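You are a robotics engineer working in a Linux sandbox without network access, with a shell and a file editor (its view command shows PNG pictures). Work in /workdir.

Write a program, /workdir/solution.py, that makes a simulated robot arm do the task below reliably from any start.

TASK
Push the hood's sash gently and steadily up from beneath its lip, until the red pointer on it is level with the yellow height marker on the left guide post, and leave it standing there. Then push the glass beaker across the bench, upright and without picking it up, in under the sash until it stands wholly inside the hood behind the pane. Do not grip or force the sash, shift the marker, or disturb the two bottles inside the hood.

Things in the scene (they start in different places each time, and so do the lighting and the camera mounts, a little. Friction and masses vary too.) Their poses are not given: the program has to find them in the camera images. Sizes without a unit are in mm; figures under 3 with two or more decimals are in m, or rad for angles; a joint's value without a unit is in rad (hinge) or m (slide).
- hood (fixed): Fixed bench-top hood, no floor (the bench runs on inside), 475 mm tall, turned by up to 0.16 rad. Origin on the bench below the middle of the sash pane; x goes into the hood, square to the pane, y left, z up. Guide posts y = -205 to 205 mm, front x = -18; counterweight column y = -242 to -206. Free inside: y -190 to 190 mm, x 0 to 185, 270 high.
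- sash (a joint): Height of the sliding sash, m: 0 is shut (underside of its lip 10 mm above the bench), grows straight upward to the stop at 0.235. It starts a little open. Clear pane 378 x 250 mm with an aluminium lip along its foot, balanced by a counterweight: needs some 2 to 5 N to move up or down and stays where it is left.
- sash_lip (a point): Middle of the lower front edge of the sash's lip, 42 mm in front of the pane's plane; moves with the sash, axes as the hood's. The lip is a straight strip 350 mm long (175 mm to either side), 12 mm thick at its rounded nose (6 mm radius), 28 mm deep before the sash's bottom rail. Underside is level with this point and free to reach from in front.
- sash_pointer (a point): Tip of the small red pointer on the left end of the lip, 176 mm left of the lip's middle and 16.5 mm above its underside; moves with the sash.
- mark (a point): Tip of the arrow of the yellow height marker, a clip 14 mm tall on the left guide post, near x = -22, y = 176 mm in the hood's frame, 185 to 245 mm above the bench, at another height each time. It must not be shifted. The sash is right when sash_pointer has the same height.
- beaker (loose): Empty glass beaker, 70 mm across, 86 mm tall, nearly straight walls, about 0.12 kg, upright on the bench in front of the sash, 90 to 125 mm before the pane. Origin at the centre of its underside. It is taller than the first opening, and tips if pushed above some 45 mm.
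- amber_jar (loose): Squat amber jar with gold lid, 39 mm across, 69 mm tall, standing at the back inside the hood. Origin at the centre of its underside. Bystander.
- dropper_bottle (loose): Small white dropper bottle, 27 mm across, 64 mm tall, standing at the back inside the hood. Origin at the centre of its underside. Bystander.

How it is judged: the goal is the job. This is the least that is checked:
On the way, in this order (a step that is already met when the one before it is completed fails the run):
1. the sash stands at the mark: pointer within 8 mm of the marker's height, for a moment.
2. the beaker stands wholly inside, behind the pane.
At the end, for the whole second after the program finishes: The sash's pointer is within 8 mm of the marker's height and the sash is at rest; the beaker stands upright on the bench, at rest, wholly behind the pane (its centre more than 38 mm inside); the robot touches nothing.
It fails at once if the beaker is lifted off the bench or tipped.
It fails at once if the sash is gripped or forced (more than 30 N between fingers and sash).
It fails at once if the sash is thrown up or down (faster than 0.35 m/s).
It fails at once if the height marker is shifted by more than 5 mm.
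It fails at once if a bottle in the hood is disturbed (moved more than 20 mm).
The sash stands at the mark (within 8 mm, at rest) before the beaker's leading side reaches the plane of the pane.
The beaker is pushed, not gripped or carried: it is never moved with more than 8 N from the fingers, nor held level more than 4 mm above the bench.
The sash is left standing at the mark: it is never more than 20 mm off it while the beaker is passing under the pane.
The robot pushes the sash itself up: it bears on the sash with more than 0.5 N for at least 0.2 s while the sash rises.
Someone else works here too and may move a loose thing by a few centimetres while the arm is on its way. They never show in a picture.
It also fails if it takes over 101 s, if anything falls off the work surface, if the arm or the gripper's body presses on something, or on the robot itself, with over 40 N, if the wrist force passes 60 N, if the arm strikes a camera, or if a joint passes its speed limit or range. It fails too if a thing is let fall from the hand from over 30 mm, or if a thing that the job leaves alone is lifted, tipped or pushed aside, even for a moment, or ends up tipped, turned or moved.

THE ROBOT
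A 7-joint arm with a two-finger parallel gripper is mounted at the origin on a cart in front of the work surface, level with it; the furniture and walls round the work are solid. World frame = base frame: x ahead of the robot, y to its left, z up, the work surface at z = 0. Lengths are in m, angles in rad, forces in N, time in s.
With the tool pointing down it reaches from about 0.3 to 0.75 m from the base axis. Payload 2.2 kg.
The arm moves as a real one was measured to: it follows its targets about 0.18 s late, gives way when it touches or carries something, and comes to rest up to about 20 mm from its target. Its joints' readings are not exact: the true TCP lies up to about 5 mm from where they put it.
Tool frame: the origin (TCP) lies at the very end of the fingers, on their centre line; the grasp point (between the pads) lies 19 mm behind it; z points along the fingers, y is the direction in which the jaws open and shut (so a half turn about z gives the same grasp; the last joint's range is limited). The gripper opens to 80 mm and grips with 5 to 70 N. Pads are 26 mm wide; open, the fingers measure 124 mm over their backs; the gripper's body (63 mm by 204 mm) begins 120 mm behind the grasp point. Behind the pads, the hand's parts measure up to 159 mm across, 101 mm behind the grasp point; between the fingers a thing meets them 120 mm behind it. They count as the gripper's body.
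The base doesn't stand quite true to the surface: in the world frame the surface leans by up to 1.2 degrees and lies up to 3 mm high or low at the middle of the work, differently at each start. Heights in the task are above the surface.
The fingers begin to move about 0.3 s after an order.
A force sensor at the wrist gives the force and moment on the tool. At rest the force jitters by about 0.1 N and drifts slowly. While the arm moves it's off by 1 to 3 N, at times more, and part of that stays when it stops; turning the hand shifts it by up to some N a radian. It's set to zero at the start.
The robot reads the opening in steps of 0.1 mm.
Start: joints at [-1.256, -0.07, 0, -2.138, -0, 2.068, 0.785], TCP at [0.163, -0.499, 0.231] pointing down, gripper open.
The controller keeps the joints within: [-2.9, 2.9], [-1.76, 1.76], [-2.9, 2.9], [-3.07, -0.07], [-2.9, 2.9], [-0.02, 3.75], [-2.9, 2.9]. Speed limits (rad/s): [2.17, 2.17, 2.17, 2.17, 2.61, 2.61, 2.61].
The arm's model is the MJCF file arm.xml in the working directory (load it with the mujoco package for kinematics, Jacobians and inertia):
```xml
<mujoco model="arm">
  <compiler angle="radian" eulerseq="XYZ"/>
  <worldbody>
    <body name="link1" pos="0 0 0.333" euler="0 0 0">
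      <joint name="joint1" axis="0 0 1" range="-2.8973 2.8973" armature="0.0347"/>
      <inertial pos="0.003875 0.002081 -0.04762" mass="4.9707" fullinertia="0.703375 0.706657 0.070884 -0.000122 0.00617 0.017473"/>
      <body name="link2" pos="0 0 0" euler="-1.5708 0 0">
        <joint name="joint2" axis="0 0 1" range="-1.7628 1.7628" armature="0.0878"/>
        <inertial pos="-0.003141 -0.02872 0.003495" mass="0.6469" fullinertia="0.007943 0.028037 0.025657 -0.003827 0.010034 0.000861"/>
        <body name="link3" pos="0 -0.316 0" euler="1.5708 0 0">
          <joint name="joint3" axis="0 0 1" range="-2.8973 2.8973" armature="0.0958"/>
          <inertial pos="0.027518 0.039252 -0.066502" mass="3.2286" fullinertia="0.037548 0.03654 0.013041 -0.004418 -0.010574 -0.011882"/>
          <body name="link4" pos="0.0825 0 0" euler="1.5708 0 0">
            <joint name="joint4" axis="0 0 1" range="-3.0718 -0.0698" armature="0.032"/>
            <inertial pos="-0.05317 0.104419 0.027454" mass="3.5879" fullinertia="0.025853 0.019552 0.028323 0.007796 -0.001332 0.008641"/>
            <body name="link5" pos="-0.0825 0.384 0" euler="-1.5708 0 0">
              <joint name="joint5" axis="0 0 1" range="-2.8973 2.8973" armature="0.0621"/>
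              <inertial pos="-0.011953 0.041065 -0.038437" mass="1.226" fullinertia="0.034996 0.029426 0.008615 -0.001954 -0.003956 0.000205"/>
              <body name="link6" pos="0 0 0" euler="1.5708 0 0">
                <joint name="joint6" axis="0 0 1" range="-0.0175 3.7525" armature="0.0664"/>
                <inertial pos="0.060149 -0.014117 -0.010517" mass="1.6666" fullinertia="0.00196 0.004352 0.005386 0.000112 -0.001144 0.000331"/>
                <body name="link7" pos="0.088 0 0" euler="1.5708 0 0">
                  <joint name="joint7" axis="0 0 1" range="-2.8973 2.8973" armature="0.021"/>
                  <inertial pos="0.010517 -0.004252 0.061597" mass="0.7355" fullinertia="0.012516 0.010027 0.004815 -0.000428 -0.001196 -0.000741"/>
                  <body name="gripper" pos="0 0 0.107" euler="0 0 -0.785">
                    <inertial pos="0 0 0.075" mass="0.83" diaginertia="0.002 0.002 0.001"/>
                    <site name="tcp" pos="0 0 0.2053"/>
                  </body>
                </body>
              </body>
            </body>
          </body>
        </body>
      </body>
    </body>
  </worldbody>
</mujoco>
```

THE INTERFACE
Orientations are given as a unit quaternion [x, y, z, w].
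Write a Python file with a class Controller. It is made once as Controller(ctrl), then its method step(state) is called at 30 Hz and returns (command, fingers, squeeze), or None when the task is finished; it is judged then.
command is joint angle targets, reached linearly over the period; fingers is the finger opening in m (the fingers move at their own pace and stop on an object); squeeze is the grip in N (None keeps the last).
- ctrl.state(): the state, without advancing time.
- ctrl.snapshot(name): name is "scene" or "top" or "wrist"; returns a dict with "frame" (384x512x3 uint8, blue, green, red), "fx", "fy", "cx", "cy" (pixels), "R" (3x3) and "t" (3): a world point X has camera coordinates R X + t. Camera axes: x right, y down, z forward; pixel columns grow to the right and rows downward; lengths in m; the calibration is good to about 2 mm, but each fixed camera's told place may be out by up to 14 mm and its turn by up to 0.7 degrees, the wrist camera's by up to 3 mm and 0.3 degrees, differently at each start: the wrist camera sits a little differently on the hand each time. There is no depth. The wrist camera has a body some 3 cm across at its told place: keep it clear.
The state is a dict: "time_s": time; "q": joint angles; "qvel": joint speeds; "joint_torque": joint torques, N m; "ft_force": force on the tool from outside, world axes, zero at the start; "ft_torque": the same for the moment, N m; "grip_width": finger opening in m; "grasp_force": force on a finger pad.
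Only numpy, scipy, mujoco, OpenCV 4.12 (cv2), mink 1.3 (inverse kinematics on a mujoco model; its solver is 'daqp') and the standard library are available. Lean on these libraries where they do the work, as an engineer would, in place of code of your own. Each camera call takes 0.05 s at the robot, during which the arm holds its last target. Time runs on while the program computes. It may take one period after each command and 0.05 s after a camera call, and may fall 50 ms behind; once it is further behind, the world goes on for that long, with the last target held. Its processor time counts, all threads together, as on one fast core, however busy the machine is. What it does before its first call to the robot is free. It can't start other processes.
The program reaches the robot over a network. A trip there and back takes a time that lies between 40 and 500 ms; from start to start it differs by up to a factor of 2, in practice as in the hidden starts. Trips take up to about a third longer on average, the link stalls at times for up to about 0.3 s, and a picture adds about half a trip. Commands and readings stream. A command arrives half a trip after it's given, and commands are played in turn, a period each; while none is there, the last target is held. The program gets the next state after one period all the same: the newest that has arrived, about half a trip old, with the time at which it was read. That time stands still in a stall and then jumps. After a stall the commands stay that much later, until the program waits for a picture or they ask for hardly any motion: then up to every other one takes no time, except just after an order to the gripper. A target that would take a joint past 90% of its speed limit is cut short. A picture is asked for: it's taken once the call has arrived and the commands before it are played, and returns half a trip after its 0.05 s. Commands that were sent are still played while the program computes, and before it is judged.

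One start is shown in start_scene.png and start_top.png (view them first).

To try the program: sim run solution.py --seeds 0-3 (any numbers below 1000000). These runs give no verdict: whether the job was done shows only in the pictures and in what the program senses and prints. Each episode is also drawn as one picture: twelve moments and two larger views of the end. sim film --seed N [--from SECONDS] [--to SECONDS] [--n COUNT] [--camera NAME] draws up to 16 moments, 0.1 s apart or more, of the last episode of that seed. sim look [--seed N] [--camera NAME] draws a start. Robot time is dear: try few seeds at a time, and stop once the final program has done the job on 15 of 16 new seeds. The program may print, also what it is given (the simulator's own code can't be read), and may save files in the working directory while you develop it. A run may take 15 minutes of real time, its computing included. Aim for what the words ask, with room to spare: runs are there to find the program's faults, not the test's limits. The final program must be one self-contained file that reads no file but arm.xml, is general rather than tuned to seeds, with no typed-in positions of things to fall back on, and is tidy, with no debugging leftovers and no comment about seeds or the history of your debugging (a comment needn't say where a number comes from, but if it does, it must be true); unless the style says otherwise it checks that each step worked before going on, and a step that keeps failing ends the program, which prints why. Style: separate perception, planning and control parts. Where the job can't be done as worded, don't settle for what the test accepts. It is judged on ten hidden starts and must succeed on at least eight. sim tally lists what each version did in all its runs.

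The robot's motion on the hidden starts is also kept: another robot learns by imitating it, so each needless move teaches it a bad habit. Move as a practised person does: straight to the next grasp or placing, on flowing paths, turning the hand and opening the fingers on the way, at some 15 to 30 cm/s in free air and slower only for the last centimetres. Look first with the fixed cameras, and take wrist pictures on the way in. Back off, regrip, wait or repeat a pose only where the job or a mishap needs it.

View /workdir/start_scene.png

View /workdir/start_top.png

```bash
cd /workdir; ls -la; cat arm.xml | head -5; sim --help; nproc; python -V; python -c "import matplotlib; print('mpl')"
```

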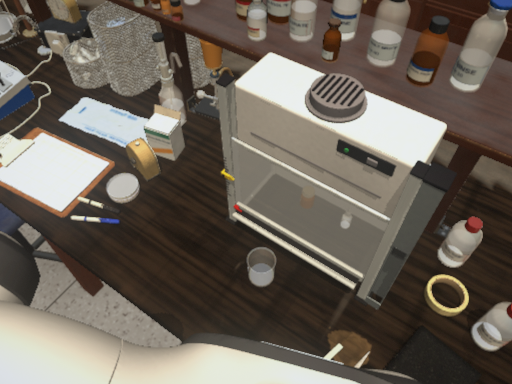

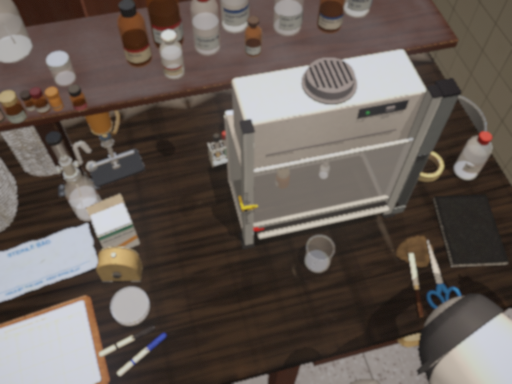

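```text
total 524
drwxr-xr-x  3 agent agent   4096 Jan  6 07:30 .
drwxr-xr-x 23 root  root    4096 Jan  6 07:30 ..
-rw-r--r--  1 agent agent   2540 Jan  1  1970 arm.xml
drwxr-xr-x  2 agent agent   4096 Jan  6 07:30 pics
-rw-r--r--  1 agent agent 285338 Jan  1  1970 start_scene.png
-rw-r--r--  1 agent agent 230089 Jan  1  1970 start_top.png
<mujoco model="arm">
  <compiler angle="radian" eulerseq="XYZ"/>
  <worldbody>
    <body name="link1" pos="0 0 0.333" euler="0 0 0">
      <joint name="joint1" axis="0 0 1" range="-2.8973 2.8973" armature="0.0347"/>
usage: sim [-h] {run,look,film,tally} ...

positional arguments:
  {run,look,film,tally}

options:
  -h, --help            show this help message and exit
4
Python 3.13.15
Traceback (most recent call last):
  File "<string>", line 1, in <module>
    import matplotlib; print('mpl')
    ^^^^^^^^^^^^^^^^^
ModuleNotFoundError: No module named 'matplotlib'
```

```bash
cd /workdir; sim run --help; sim look --help; sim film --help; sim tally --help; ls pics; pip list 2>/dev/null
```

```text
usage: sim run [-h] [--seeds SEEDS] [--film] program

positional arguments:
  program

options:
  -h, --help     show this help message and exit
  --seeds SEEDS
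  --film
usage: sim look [-h] [--seed SEED] [--camera CAMERA]

options:
  -h, --help       show this help message and exit
  --seed SEED
  --camera CAMERA
usage: sim film [-h] [--seed SEED] [--from START] [--to STOP] [--n N]
                [--camera CAMERA]

options:
  -h, --help       show this help message and exit
  --seed SEED
  --from START
  --to STOP
  --n N
  --camera CAMERA
usage: sim tally [-h] [program]

positional arguments:
  program

options:
  -h, --help  show this help message and exit
```

```bash
cd /workdir; time sim look --seed 1; sim look --seed 2 --camera wrist; sim look --seed 2 --camera foo; ls -la pics
```

```bash
cd /workdir; mkdir -p dev data; cat > dev/probe.py <<'E'
import numpy as np, pickle, os, time
class Controller:
    def __init__(s, ctrl):
        s.c=ctrl
        d={'state':ctrl.state()}
        for n in ['scene','top','wrist']:
            d[n]=ctrl.snapshot(n)
            print(n,{k:np.round(v,4).tolist() for k,v in d[n].items() if k!='frame'}, ctrl.state()['time_s'])
        print(d['state'])
        k=len([f for f in os.listdir('data') if f.startswith('probe')])
        pickle.dump(d,open('data/probe%d_%d.pkl'%(k,int(time.time()*1000)%100000),'wb'))
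    def step(s,st):
        return None
E
time sim run dev/probe.py --seeds 0-3; ls data pics
```

```text
picture: /workdir/pics/look_1.png
picture: /workdir/pics/look_2.png
total 552
drwxr-xr-x 2 agent agent   4096 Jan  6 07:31 .
drwxr-xr-x 3 agent agent   4096 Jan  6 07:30 ..
-rw-r--r-- 1 agent agent 287951 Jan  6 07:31 look_1.png
-rw-r--r-- 1 agent agent 262736 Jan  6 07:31 look_2.png

real	0m5.611s
user	0m0.029s
sys	0m0.007s
refused: cameras: scene, top, wrist
```

```text
seed 0: ran (2.25 s)
  peaks (forces smoothed over 0.04 s; joint_speed as a share of its limit): {'wrist_N': 0.06, 'joint_speed': 0.0}
  printed:
    scene {'fx': 424.1701, 'fy': 424.1701, 'cx': 250.1575, 'cy': 182.9035, 'R': [[0.5728, -0.8189, -0.0373], [-0.6638, -0.4366, -0.6072], [0.4809, 0.3725, -0.7937]], 't': [-0.3136, 0.5041, 0.8698]} 0.225
    top {'fx': 532.184, 'fy': 532.184, 'cx': 255.9553, 'cy': 192.3189, 'R': [[-0.2938, -0.9558, -0.0067], [-0.8068, 0.2518, -0.5344], [0.5125, -0.1516, -0.8452]], 't': [0.2531, 0.5751, 1.1064]} 0.55
    wrist {'fx': 389.529, 'fy': 389.529, 'cx': 247.1309, 'cy': 191.1533, 'R': [[-0.9507, -0.3102, 0.0004], [-0.2978, 0.913, 0.2788], [-0.0869, 0.2649, -0.9604]], 't': [-0.0187, 0.4668, 0.5662]} 0.8667
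    {'time_s': 0.0, 'q': array([-1.25601422e+00, -7.04333876e-02,  2.76788944e-05, -2.14200610e+00,
           -1.02701337e-07,  2.06781426e+00,  7.85027264e-01]), 'qvel': array([-0.00088432, -0.0012241 , -0.00082751, -0.00033199,  0.0007246 ,
            0.00071974, -0.00013741]), 'joint_torque': array([-1.04038542e-01, -2.76548198e+01, -1.52725292e-01,  2.32839558e+01,
            5.64639348e-01,  2.57577772e+00, -2.46711233e-02]), 'ft_force': array([0., 0., 0.]), 'ft_torque': array([-0.00171657, -0.00111034, -0.002582  ]), 'grasp_force': 0.0, 'grip_width': 0.08053400000000001}
seed 1: ran (1.89 s)
  peaks (forces smoothed over 0.04 s; joint_speed as a share of its limit): {'wrist_N': 0.11, 'joint_speed': 0.0}
  printed:
    scene {'fx': 424.1701, 'fy': 424.1701, 'cx': 250.1575, 'cy': 182.9035, 'R': [[0.5879, -0.8088, -0.0143], [-0.649, -0.461, -0.6052], [0.4829, 0.365, -0.796]], 't': [-0.3284, 0.5334, 0.8443]} 0.15
    top {'fx': 532.184, 'fy': 532.184, 'cx': 255.9553, 'cy': 192.3189, 'R': [[-0.3336, -0.9426, -0.0106], [-0.8108, 0.2927, -0.5068], [0.4809, -0.1605, -0.862]], 't': [0.2636, 0.5328, 1.1204]} 0.3417
    wrist {'fx': 389.529, 'fy': 389.529, 'cx': 247.1309, 'cy': 191.1533, 'R': [[-0.9507, -0.3102, 0.0004], [-0.2978, 0.913, 0.2788], [-0.0869, 0.2649, -0.9604]], 't': [-0.0187, 0.4668, 0.5662]} 0.5417
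    {'time_s': 0.0, 'q': array([-1.25599690e+00, -7.04181929e-02,  3.32637082e-06, -2.14202320e+00,
            4.82215813e-06,  2.06785648e+00,  7.84992635e-01]), 'qvel': array([-0.00052741, -0.00027837,  0.00146175,  0.00050074,  0.00061021,
           -0.00022156,  0.00048524]), 'joint_torque': array([ 4.38554290e-01, -2.78103446e+01,  4.28370468e-01,  2.32579653e+01,
            5.91220377e-01,  2.56699952e+00, -2.61796130e-02]), 'ft_force': array([0., 0., 0.]), 'ft_torque': array([ 0.00254794, -0.00582958,  0.00172474]), 'grasp_force': 0.0, 'grip_width': 0.08053400000000001}
seed 2: ran (1.94 s)
  peaks (forces smoothed over 0.04 s; joint_speed as a share of its limit): {'wrist_N': 0.06, 'joint_speed': 0.0}
  printed:
    scene {'fx': 424.1701, 'fy': 424.1701, 'cx': 250.1575, 'cy': 182.9035, 'R': [[0.5903, -0.807, -0.0135], [-0.6406, -0.4583, -0.6161], [0.4911, 0.3724, -0.7875]], 't': [-0.3252, 0.4938, 0.8623]} 0.15
    top {'fx': 532.184, 'fy': 532.184, 'cx': 255.9553, 'cy': 192.3189, 'R': [[-0.313, -0.9491, -0.034], [-0.8002, 0.2829, -0.5289], [0.5116, -0.1383, -0.848]], 't': [0.2571, 0.5605, 1.1325]} 0.375
    wrist {'fx': 389.529, 'fy': 389.529, 'cx': 247.1309, 'cy': 191.1533, 'R': [[-0.9507, -0.3102, 0.0004], [-0.2978, 0.913, 0.2788], [-0.0869, 0.2649, -0.9604]], 't': [-0.0187, 0.4668, 0.5662]} 0.5917
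    {'time_s': 0.0, 'q': array([-1.25597360e+00, -7.04177117e-02,  1.45977622e-05, -2.14200796e+00,
           -1.42305828e-05,  2.06787473e+00,  7.85004448e-01]), 'qvel': array([ 0.00038449,  0.00110478,  0.00022836, -0.00021569,  0.00058856,
            0.00034352, -0.00015247]), 'joint_torque': array([ -0.23163366, -27.61446586,  -0.30591378,  23.29258732,
             0.56701222,   2.58025052,  -0.04387619]), 'ft_force': array([0., 0., 0.]), 'ft_torque': array([ 0.00064169,  0.00334774, -0.00182331]), 'grasp_force': 0.0, 'grip_width': 0.08053400000000001}
seed 3: ran (1.95 s)
  peaks (forces smoothed over 0.04 s; joint_speed as a share of its limit): {'wrist_N': 0.1, 'joint_speed': 0.0}
  printed:
    scene {'fx': 424.1701, 'fy': 424.1701, 'cx': 250.1575, 'cy': 182.9035, 'R': [[0.6274, -0.7782, 0.0282], [-0.5969, -0.5039, -0.6243], [0.5, 0.3749, -0.7807]], 't': [-0.3396, 0.4888, 0.8478]} 0.1667
    top {'fx': 532.184, 'fy': 532.184, 'cx': 255.9553, 'cy': 192.3189, 'R': [[-0.2944, -0.9556, -0.0094], [-0.8037, 0.2529, -0.5386], [0.5171, -0.151, -0.8425]], 't': [0.2364, 0.561, 1.1157]} 0.375
    wrist {'fx': 389.529, 'fy': 389.529, 'cx': 247.1309, 'cy': 191.1533, 'R': [[-0.9507, -0.3102, 0.0004], [-0.2978, 0.913, 0.2788], [-0.0869, 0.2649, -0.9604]], 't': [-0.0187, 0.4668, 0.5662]} 0.6
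    {'time_s': 0.0, 'q': array([-1.25598999e+00, -7.04225530e-02,  2.79614374e-06, -2.14201303e+00,
            2.83582016e-05,  2.06784593e+00,  7.85009903e-01]), 'qvel': array([-1.72474722e-04,  1.49327761e-03, -6.99586767e-04,  3.84101579e-05,
            4.17559185e-04, -4.47020321e-04, -3.68049669e-04]), 'joint_torque': array([-5.62340735e-01, -2.79441563e+01, -6.69820560e-01,  2.31857299e+01,
            5.53959003e-01,  2.56277376e+00, -1.94149255e-02]), 'ft_force': array([0., 0., 0.]), 'ft_torque': array([-0.00169577, -0.00235742, -0.00360491]), 'grasp_force': 0.0, 'grip_width': 0.08053400000000001}
4 run
data:
probe0_23710.pkl
probe1_24228.pkl
probe2_24411.pkl
probe3_24694.pkl

pics:
look_1.png
look_2.png

real	0m6.215s
user	0m0.033s
sys	0m0.000s
```

```bash
cd /workdir; cat > dev/v.py <<'E'
import pickle,glob,cv2,numpy as np
fs=sorted(glob.glob('data/probe*'))
D=[pickle.load(open(f,'rb')) for f in fs]
cv2.imwrite('pics/a.png',np.vstack([np.hstack([d[n]['frame'] for n in ['scene','top','wrist']]) for d in D]))
for n,(x0,y0,x1,y1) in {'scene':(190,40,490,340),'top':(190,20,490,320)}.items():
    ims=[cv2.resize(d[n]['frame'][y0:y1,x0:x1],None,fx=3,fy=3,interpolation=cv2.INTER_CUBIC) for d in D]
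    cv2.imwrite('pics/z_%s.png'%n,np.vstack([np.hstack(ims[:2]),np.hstack(ims[2:])]))
for d in D:
    for n in ['scene','top','wrist']:
        print(n,-d[n]['R'].T@d[n]['t'])
import mujoco
m=mujoco.MjModel.from_xml_path('arm.xml');dd=mujoco.MjData(m)
for d in D:
    dd.qpos[:]=d['state']['q'];mujoco.mj_forward(m,dd)
    R=dd.site_xmat[0].reshape(3,3);p=dd.site_xpos[0]
    c=d['wrist']
    print(p,R.T@(-c['R'].T@c['t']-p));print(np.round(R.T@c['R'].T,4))
print(R)
E
python dev/v.py
```

View /workdir/pics/a.png

View /workdir/pics/z_scene.png

View /workdir/pics/z_top.png

```text
scene [ 0.13155261 -0.32793245  0.99017236]
top [-0.01881679  0.27233476  1.23862169]
wrist [ 0.17037411 -0.58202812  0.41362788]
scene [ 0.08490076 -0.35722757  0.9789501 ]
top [-0.05040463  0.24207253  1.26554847]
wrist [ 0.1703796  -0.58202942  0.41362383]
scene [ 0.08098446 -0.33577097  0.97658333]
top [-0.0564832   0.25249908  1.24441277]
wrist [ 0.17037757 -0.58202745  0.41362797]
scene [ 0.09593744 -0.36071922  0.98473428]
top [-0.02868934  0.26482075  1.24416836]
wrist [ 0.17037223 -0.58202918  0.41363075]
[ 0.16204751 -0.49762427  0.22939056] [ 0.08214288  0.01821483 -0.18454674]
[[ 6.000e-04 -9.614e-01 -2.752e-01]
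 [ 1.000e+00  4.000e-04  6.000e-04]
 [-4.000e-04 -2.752e-01  9.614e-01]]
[ 0.16206415 -0.4976316   0.22939895] [ 0.08213926  0.01822945 -0.18453123]
[[ 5.000e-04 -9.614e-01 -2.752e-01]
 [ 1.000e+00  4.000e-04  6.000e-04]
 [-4.000e-04 -2.752e-01  9.614e-01]]
[ 0.16205634 -0.49762295  0.22939664] [ 0.08214301  0.01821451 -0.1845408 ]
[[ 6.000e-04 -9.614e-01 -2.752e-01]
 [ 1.000e+00  5.000e-04  6.000e-04]
 [-5.000e-04 -2.752e-01  9.614e-01]]
[ 0.16204836 -0.4976194   0.22940277] [ 0.08214634  0.0182183  -0.18453812]
[[ 6.000e-04 -9.614e-01 -2.752e-01]
 [ 1.000e+00  5.000e-04  6.000e-04]
 [-4.000e-04 -2.752e-01  9.614e-01]]
[[ 3.09607977e-01 -9.50863585e-01 -1.15871994e-03]
 [-9.50856863e-01 -3.09610145e-01  3.57537464e-03]
 [-3.75844500e-03 -5.18770264e-06 -9.99992937e-01]]
```

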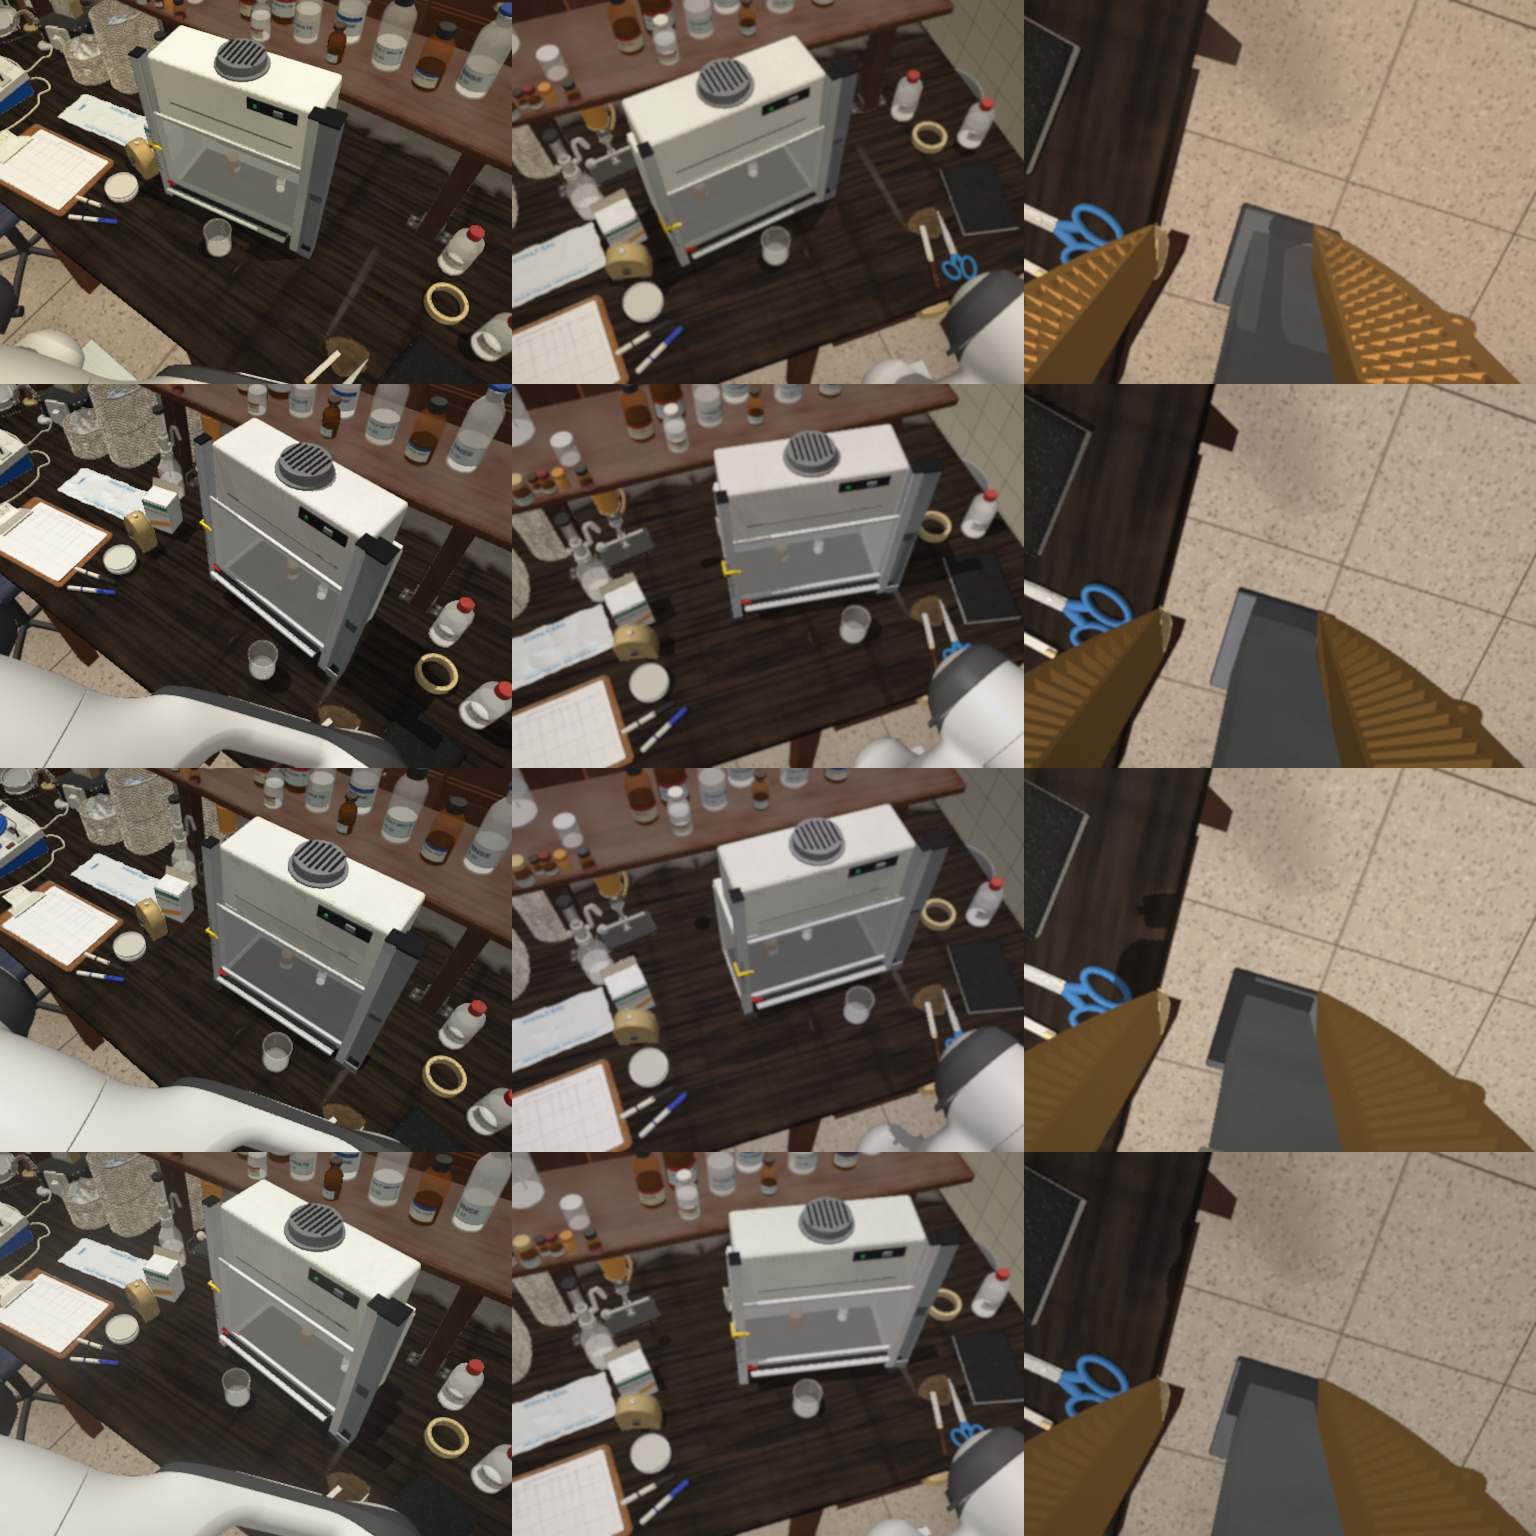

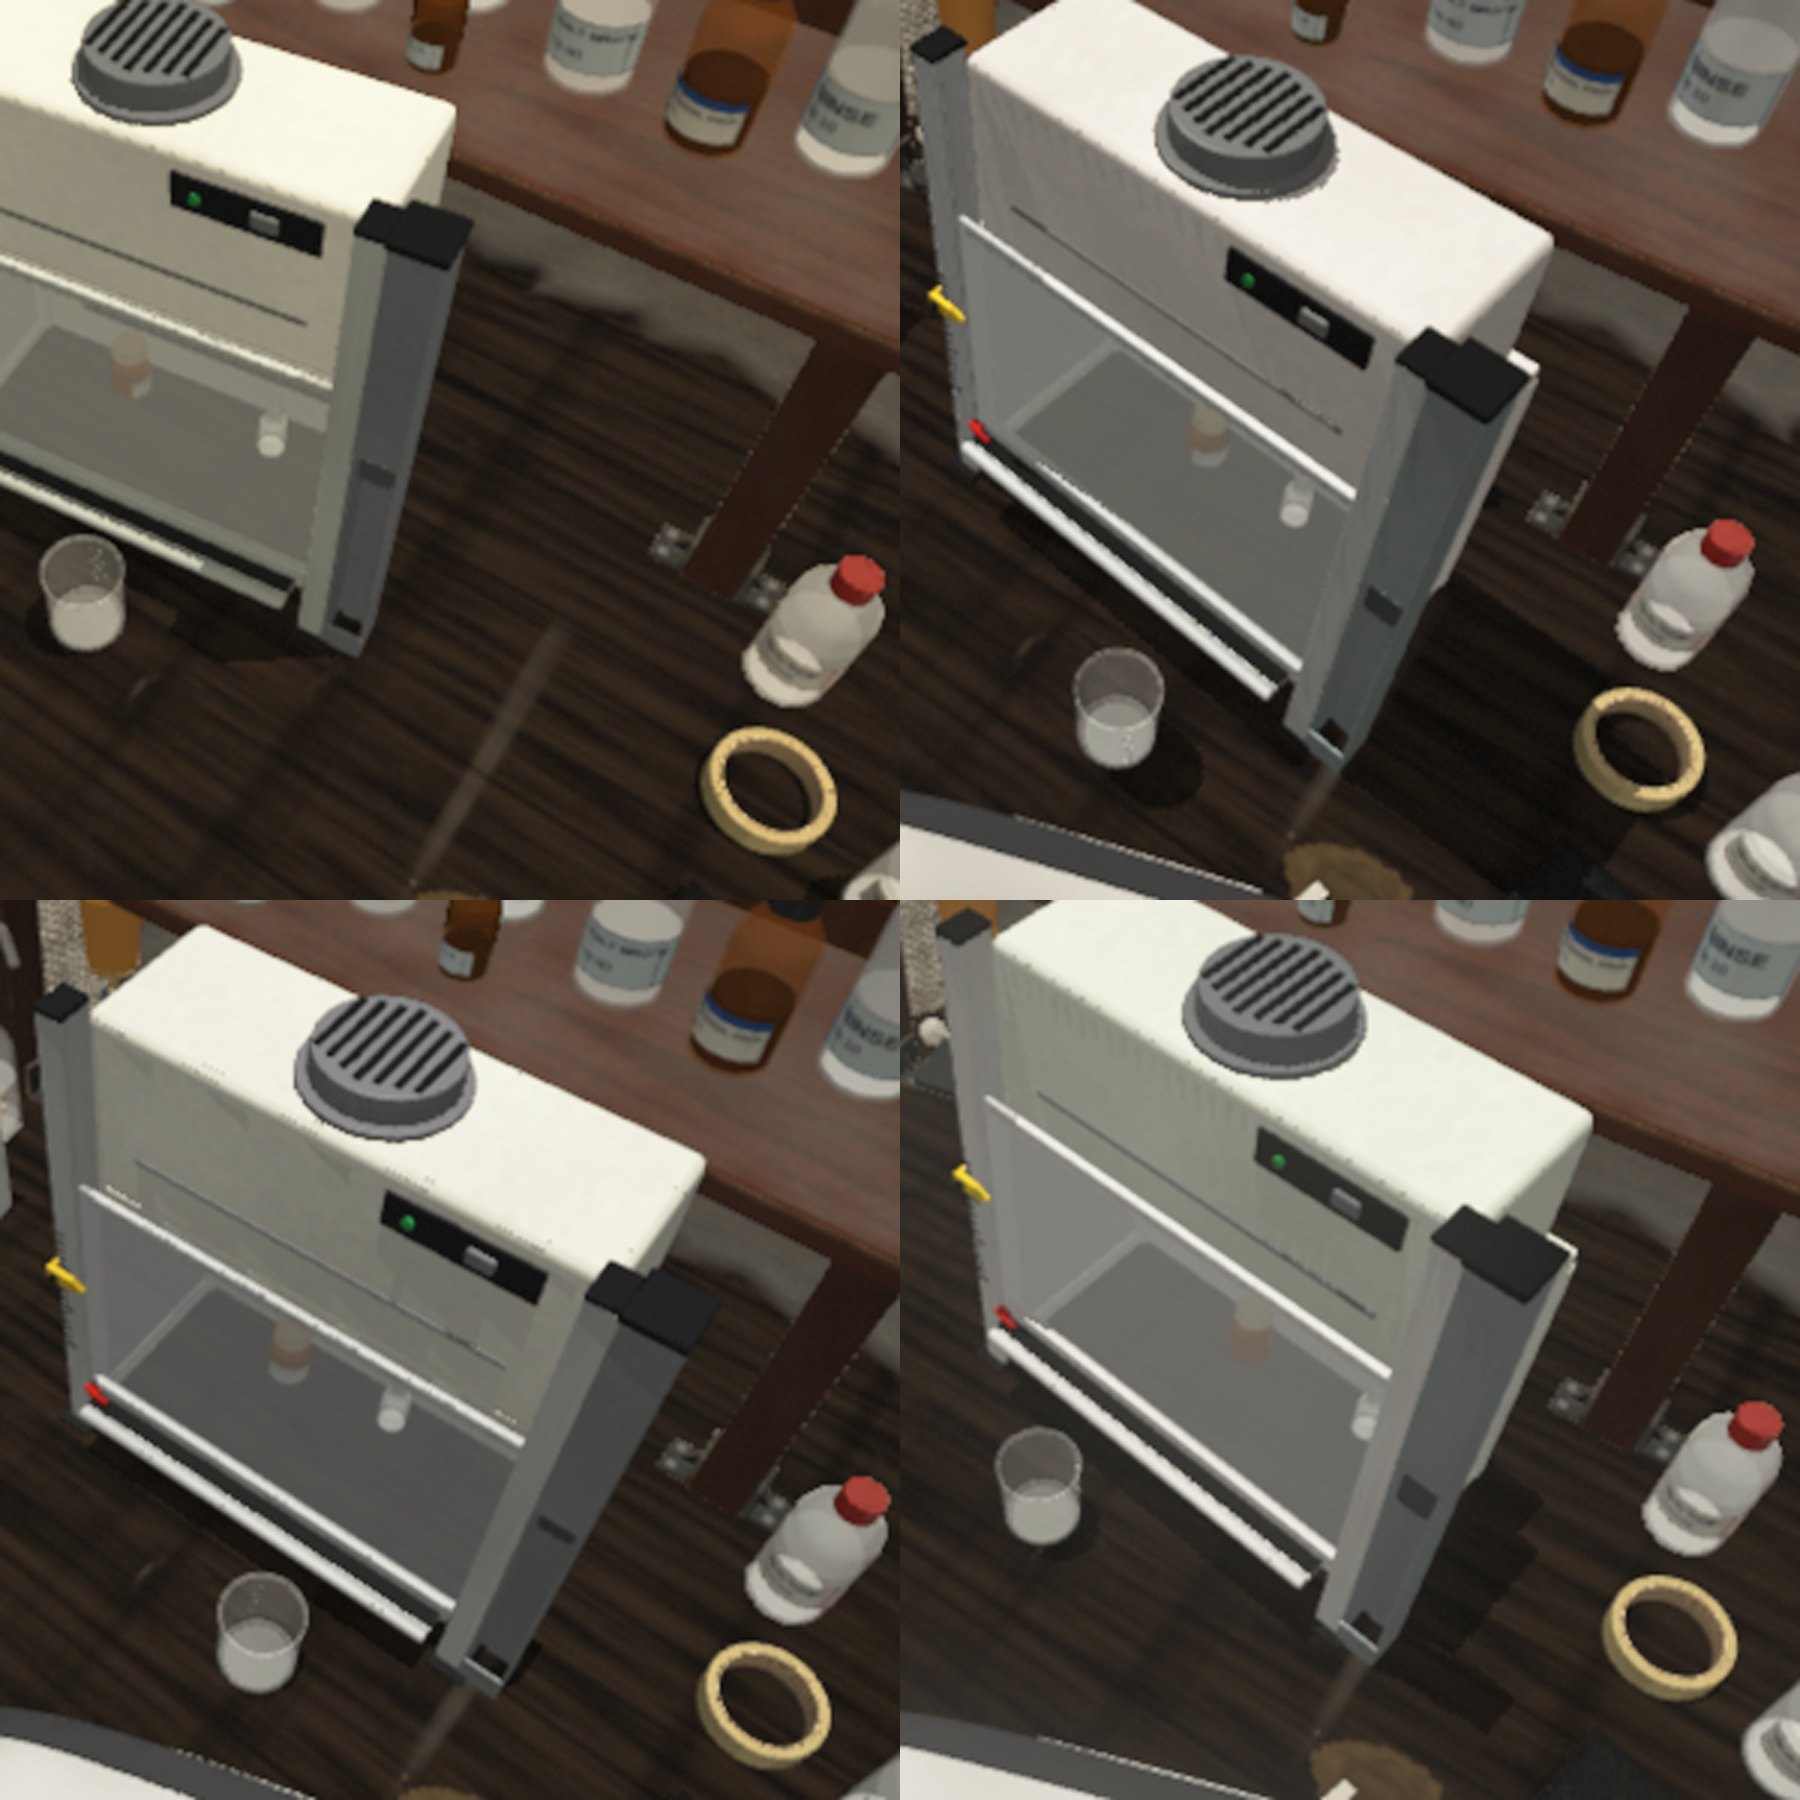

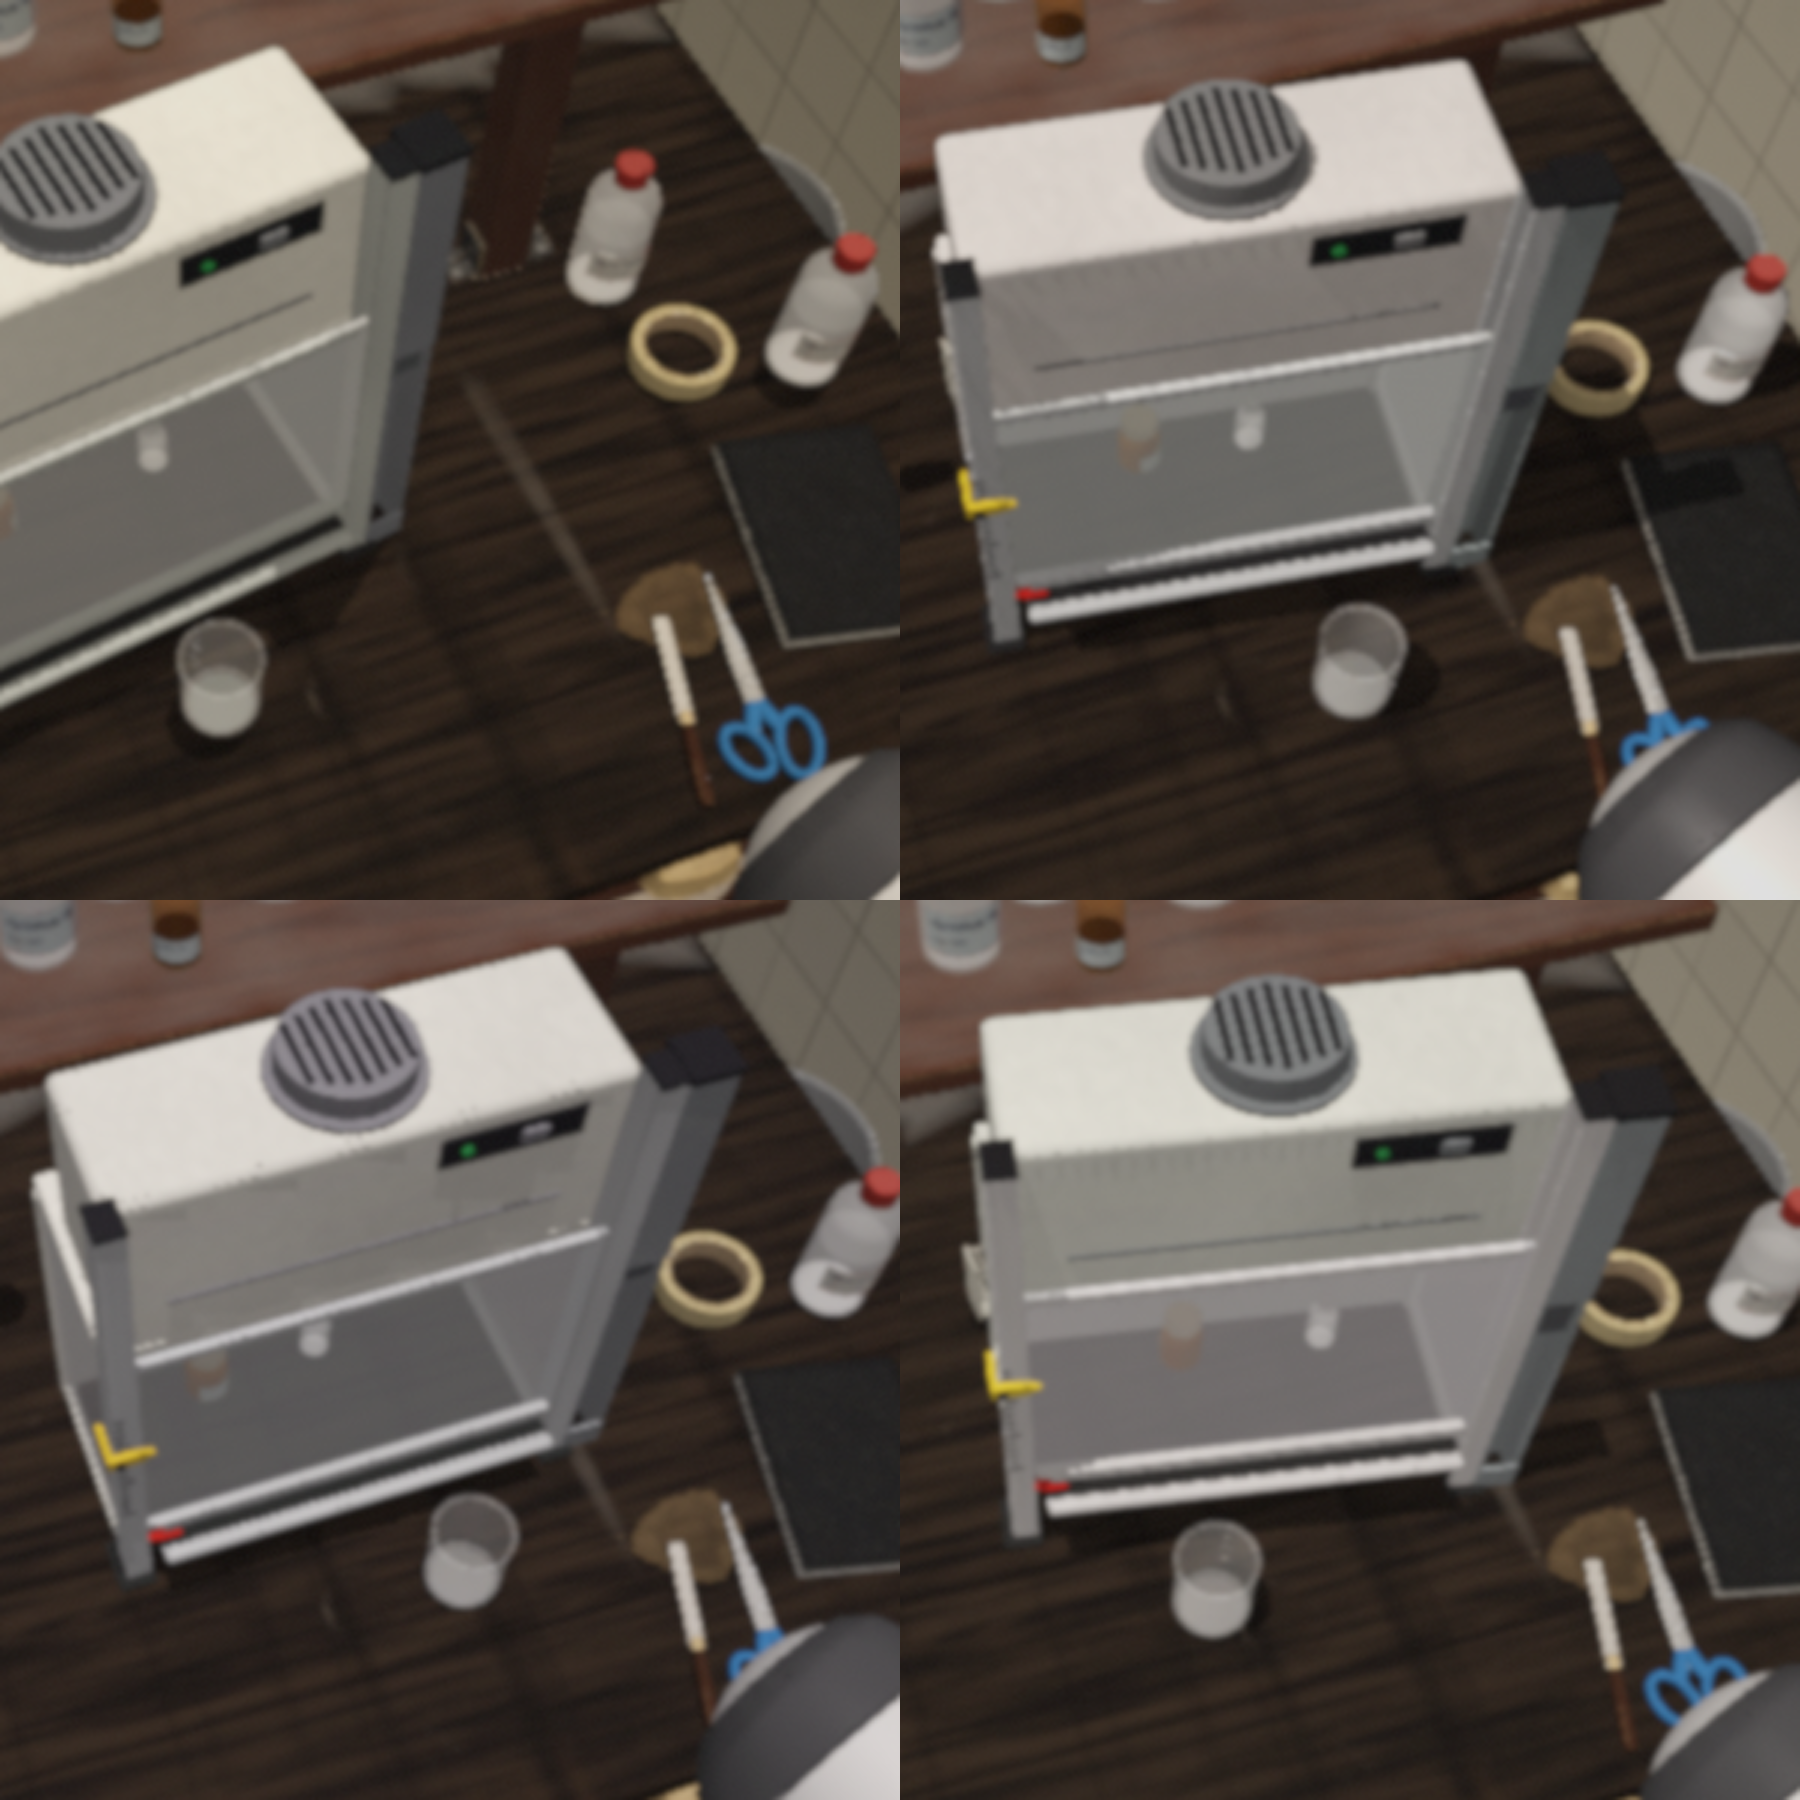

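```bash
cd /workdir; sim run dev/probe.py --seeds 4-11 | grep -c ran; cat > dev/v2.py <<'E'
import pickle,glob,cv2,numpy as np
fs=sorted(glob.glob('data/probe*'),key=lambda f:int(f[10:].split('_')[0]))
D=[pickle.load(open(f,'rb')) for f in fs]
def ray(c,uv):
    d=c['R'].T@np.array([(uv[0]-c['cx'])/c['fx'],(uv[1]-c['cy'])/c['fy'],1]);return -c['R'].T@c['t'],d/np.linalg.norm(d)
def tri(a,b):
    A=sum(np.eye(3)-np.outer(d,d) for o,d in (a,b));B=sum((np.eye(3)-np.outer(d,d))@o for o,d in (a,b))
    p=np.linalg.solve(A,B);return p,np.linalg.norm(np.cross(p-a[0],a[1]))*2
def blobs(f,k):
    h=cv2.cvtColor(f,cv2.COLOR_BGR2HSV).astype(int);H,S,V=h[...,0],h[...,1],h[...,2]
    m={'r':((H<6)|(H>174))&(S>150)&(V>80),'y':(H>20)&(H<33)&(S>160)&(V>110),'g':(H>50)&(H<85)&(S>110)&(V>60)}[k]
    n,l,st,c=cv2.connectedComponentsWithStats(m.astype(np.uint8))
    return [(c[i],st[i,4]) for i in range(1,n) if st[i,4]>=2]
for i,d in enumerate(D):
    print('seed',i)
    for k in 'ryg':
        for a,na in blobs(d['scene']['frame'],k):
            for b,nb in blobs(d['top']['frame'],k):
                p,e=tri(ray(d['scene'],a),ray(d['top'],b))
                if e<.03 and .3<p[0]<.8 and -.25<p[1]<.5 and -.01<p[2]<.5: print(' ',k,p.round(3),round(e,4),na,nb,a.round(),b.round())
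cv2.imwrite('pics/a.png',np.vstack([np.hstack([D[j+k][n]['frame'] for k in (0,1) for n in ['scene','top']]) for j in (4,6,8,10)]))
E
python dev/v2.py
```

View /workdir/pics/a.png

```text
8
seed 0
  r [0.566 0.282 0.05 ] 0.0168 23 33 [171. 182.] [179. 249.]
  y [0.57  0.313 0.182] 0.0113 53 88 [154. 146.] [157. 226.]
  g [0.637 0.045 0.406] 0.0163 14 15 [254. 106.] [259. 108.]
seed 1
  r [0.586 0.13  0.106] 0.0175 27 33 [216. 183.] [234. 218.]
  y [0.598 0.159 0.243] 0.026 54 94 [205. 141.] [215. 186.]
  g [ 0.588 -0.111  0.434] 0.0193 13 15 [306. 133.] [336. 103.]
seed 2
  r [0.552 0.105 0.084] 0.0041 28 36 [222. 204.] [244. 231.]
  y [0.555 0.135 0.218] 0.0113 54 76 [211. 165.] [230. 204.]
  g [ 0.584 -0.126  0.435] 0.0104 17 18 [326. 147.] [346. 103.]
seed 3
  r [0.608 0.118 0.101] 0.0055 23 29 [225. 179.] [240. 215.]
  y [0.62  0.146 0.249] 0.0107 52 87 [213. 134.] [224. 180.]
  g [ 0.608 -0.125  0.429] 0.0047 11 16 [316. 126.] [350. 104.]
seed 4
  r [0.595 0.235 0.074] 0.0051 30 39 [189. 185.] [191. 238.]
  y [0.604 0.264 0.21 ] 0.0013 40 87 [174. 145.] [170. 209.]
  g [ 0.609 -0.007  0.427] 0.0076 12 17 [267. 118.] [282. 117.]
seed 5
  r [0.584 0.139 0.116] 0.0069 27 22 [216. 194.] [226. 215.]
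  y [0.594 0.171 0.238] 0.0006 55 76 [203. 157.] [209. 188.]
seed 6
  r [0.6   0.176 0.092] 0.0099 23 32 [208. 175.] [213. 228.]
  y [0.612 0.207 0.213] 0.0011 45 96 [196. 139.] [193. 200.]
  g [ 0.607 -0.059  0.43 ] 0.0143 13 17 [293. 123.] [313. 109.]
seed 7
  r [0.596 0.262 0.08 ] 0.0089 26 38 [177. 176.] [174. 241.]
  y [0.603 0.289 0.239] 0.0126 33 99 [160. 129.] [148. 208.]
seed 8
  r [0.566 0.267 0.092] 0.0112 23 36 [165. 179.] [179. 253.]
  y [0.573 0.301 0.202] 0.0026 45 94 [150. 146.] [157. 232.]
  g [0.617 0.035 0.434] 0.0055 9 17 [246. 109.] [261. 120.]
seed 9
  r [0.609 0.112 0.097] 0.0134 25 22 [227. 189.] [231. 219.]
  y [0.617 0.14  0.207] 0.0083 51 63 [217. 156.] [216. 196.]
  g [ 0.615 -0.13   0.438] 0.0129 3 15 [328. 134.] [330. 100.]
seed 10
  r [0.584 0.172 0.053] 0.0034 20 22 [214. 186.] [220. 231.]
  y [0.595 0.206 0.221] 0.0053 49 100 [203. 138.] [200. 192.]
  g [ 0.58  -0.065  0.414] 0.0019 13 14 [300. 136.] [327. 118.]
seed 11
  r [0.573 0.129 0.103] 0.0139 24 22 [214. 192.] [241. 225.]
  y [0.581 0.161 0.249] 0.019 48 82 [199. 149.] [226. 192.]
  g [ 0.636 -0.101  0.43 ] 0.0127 14 10 [320. 123.] [342. 100.]
```

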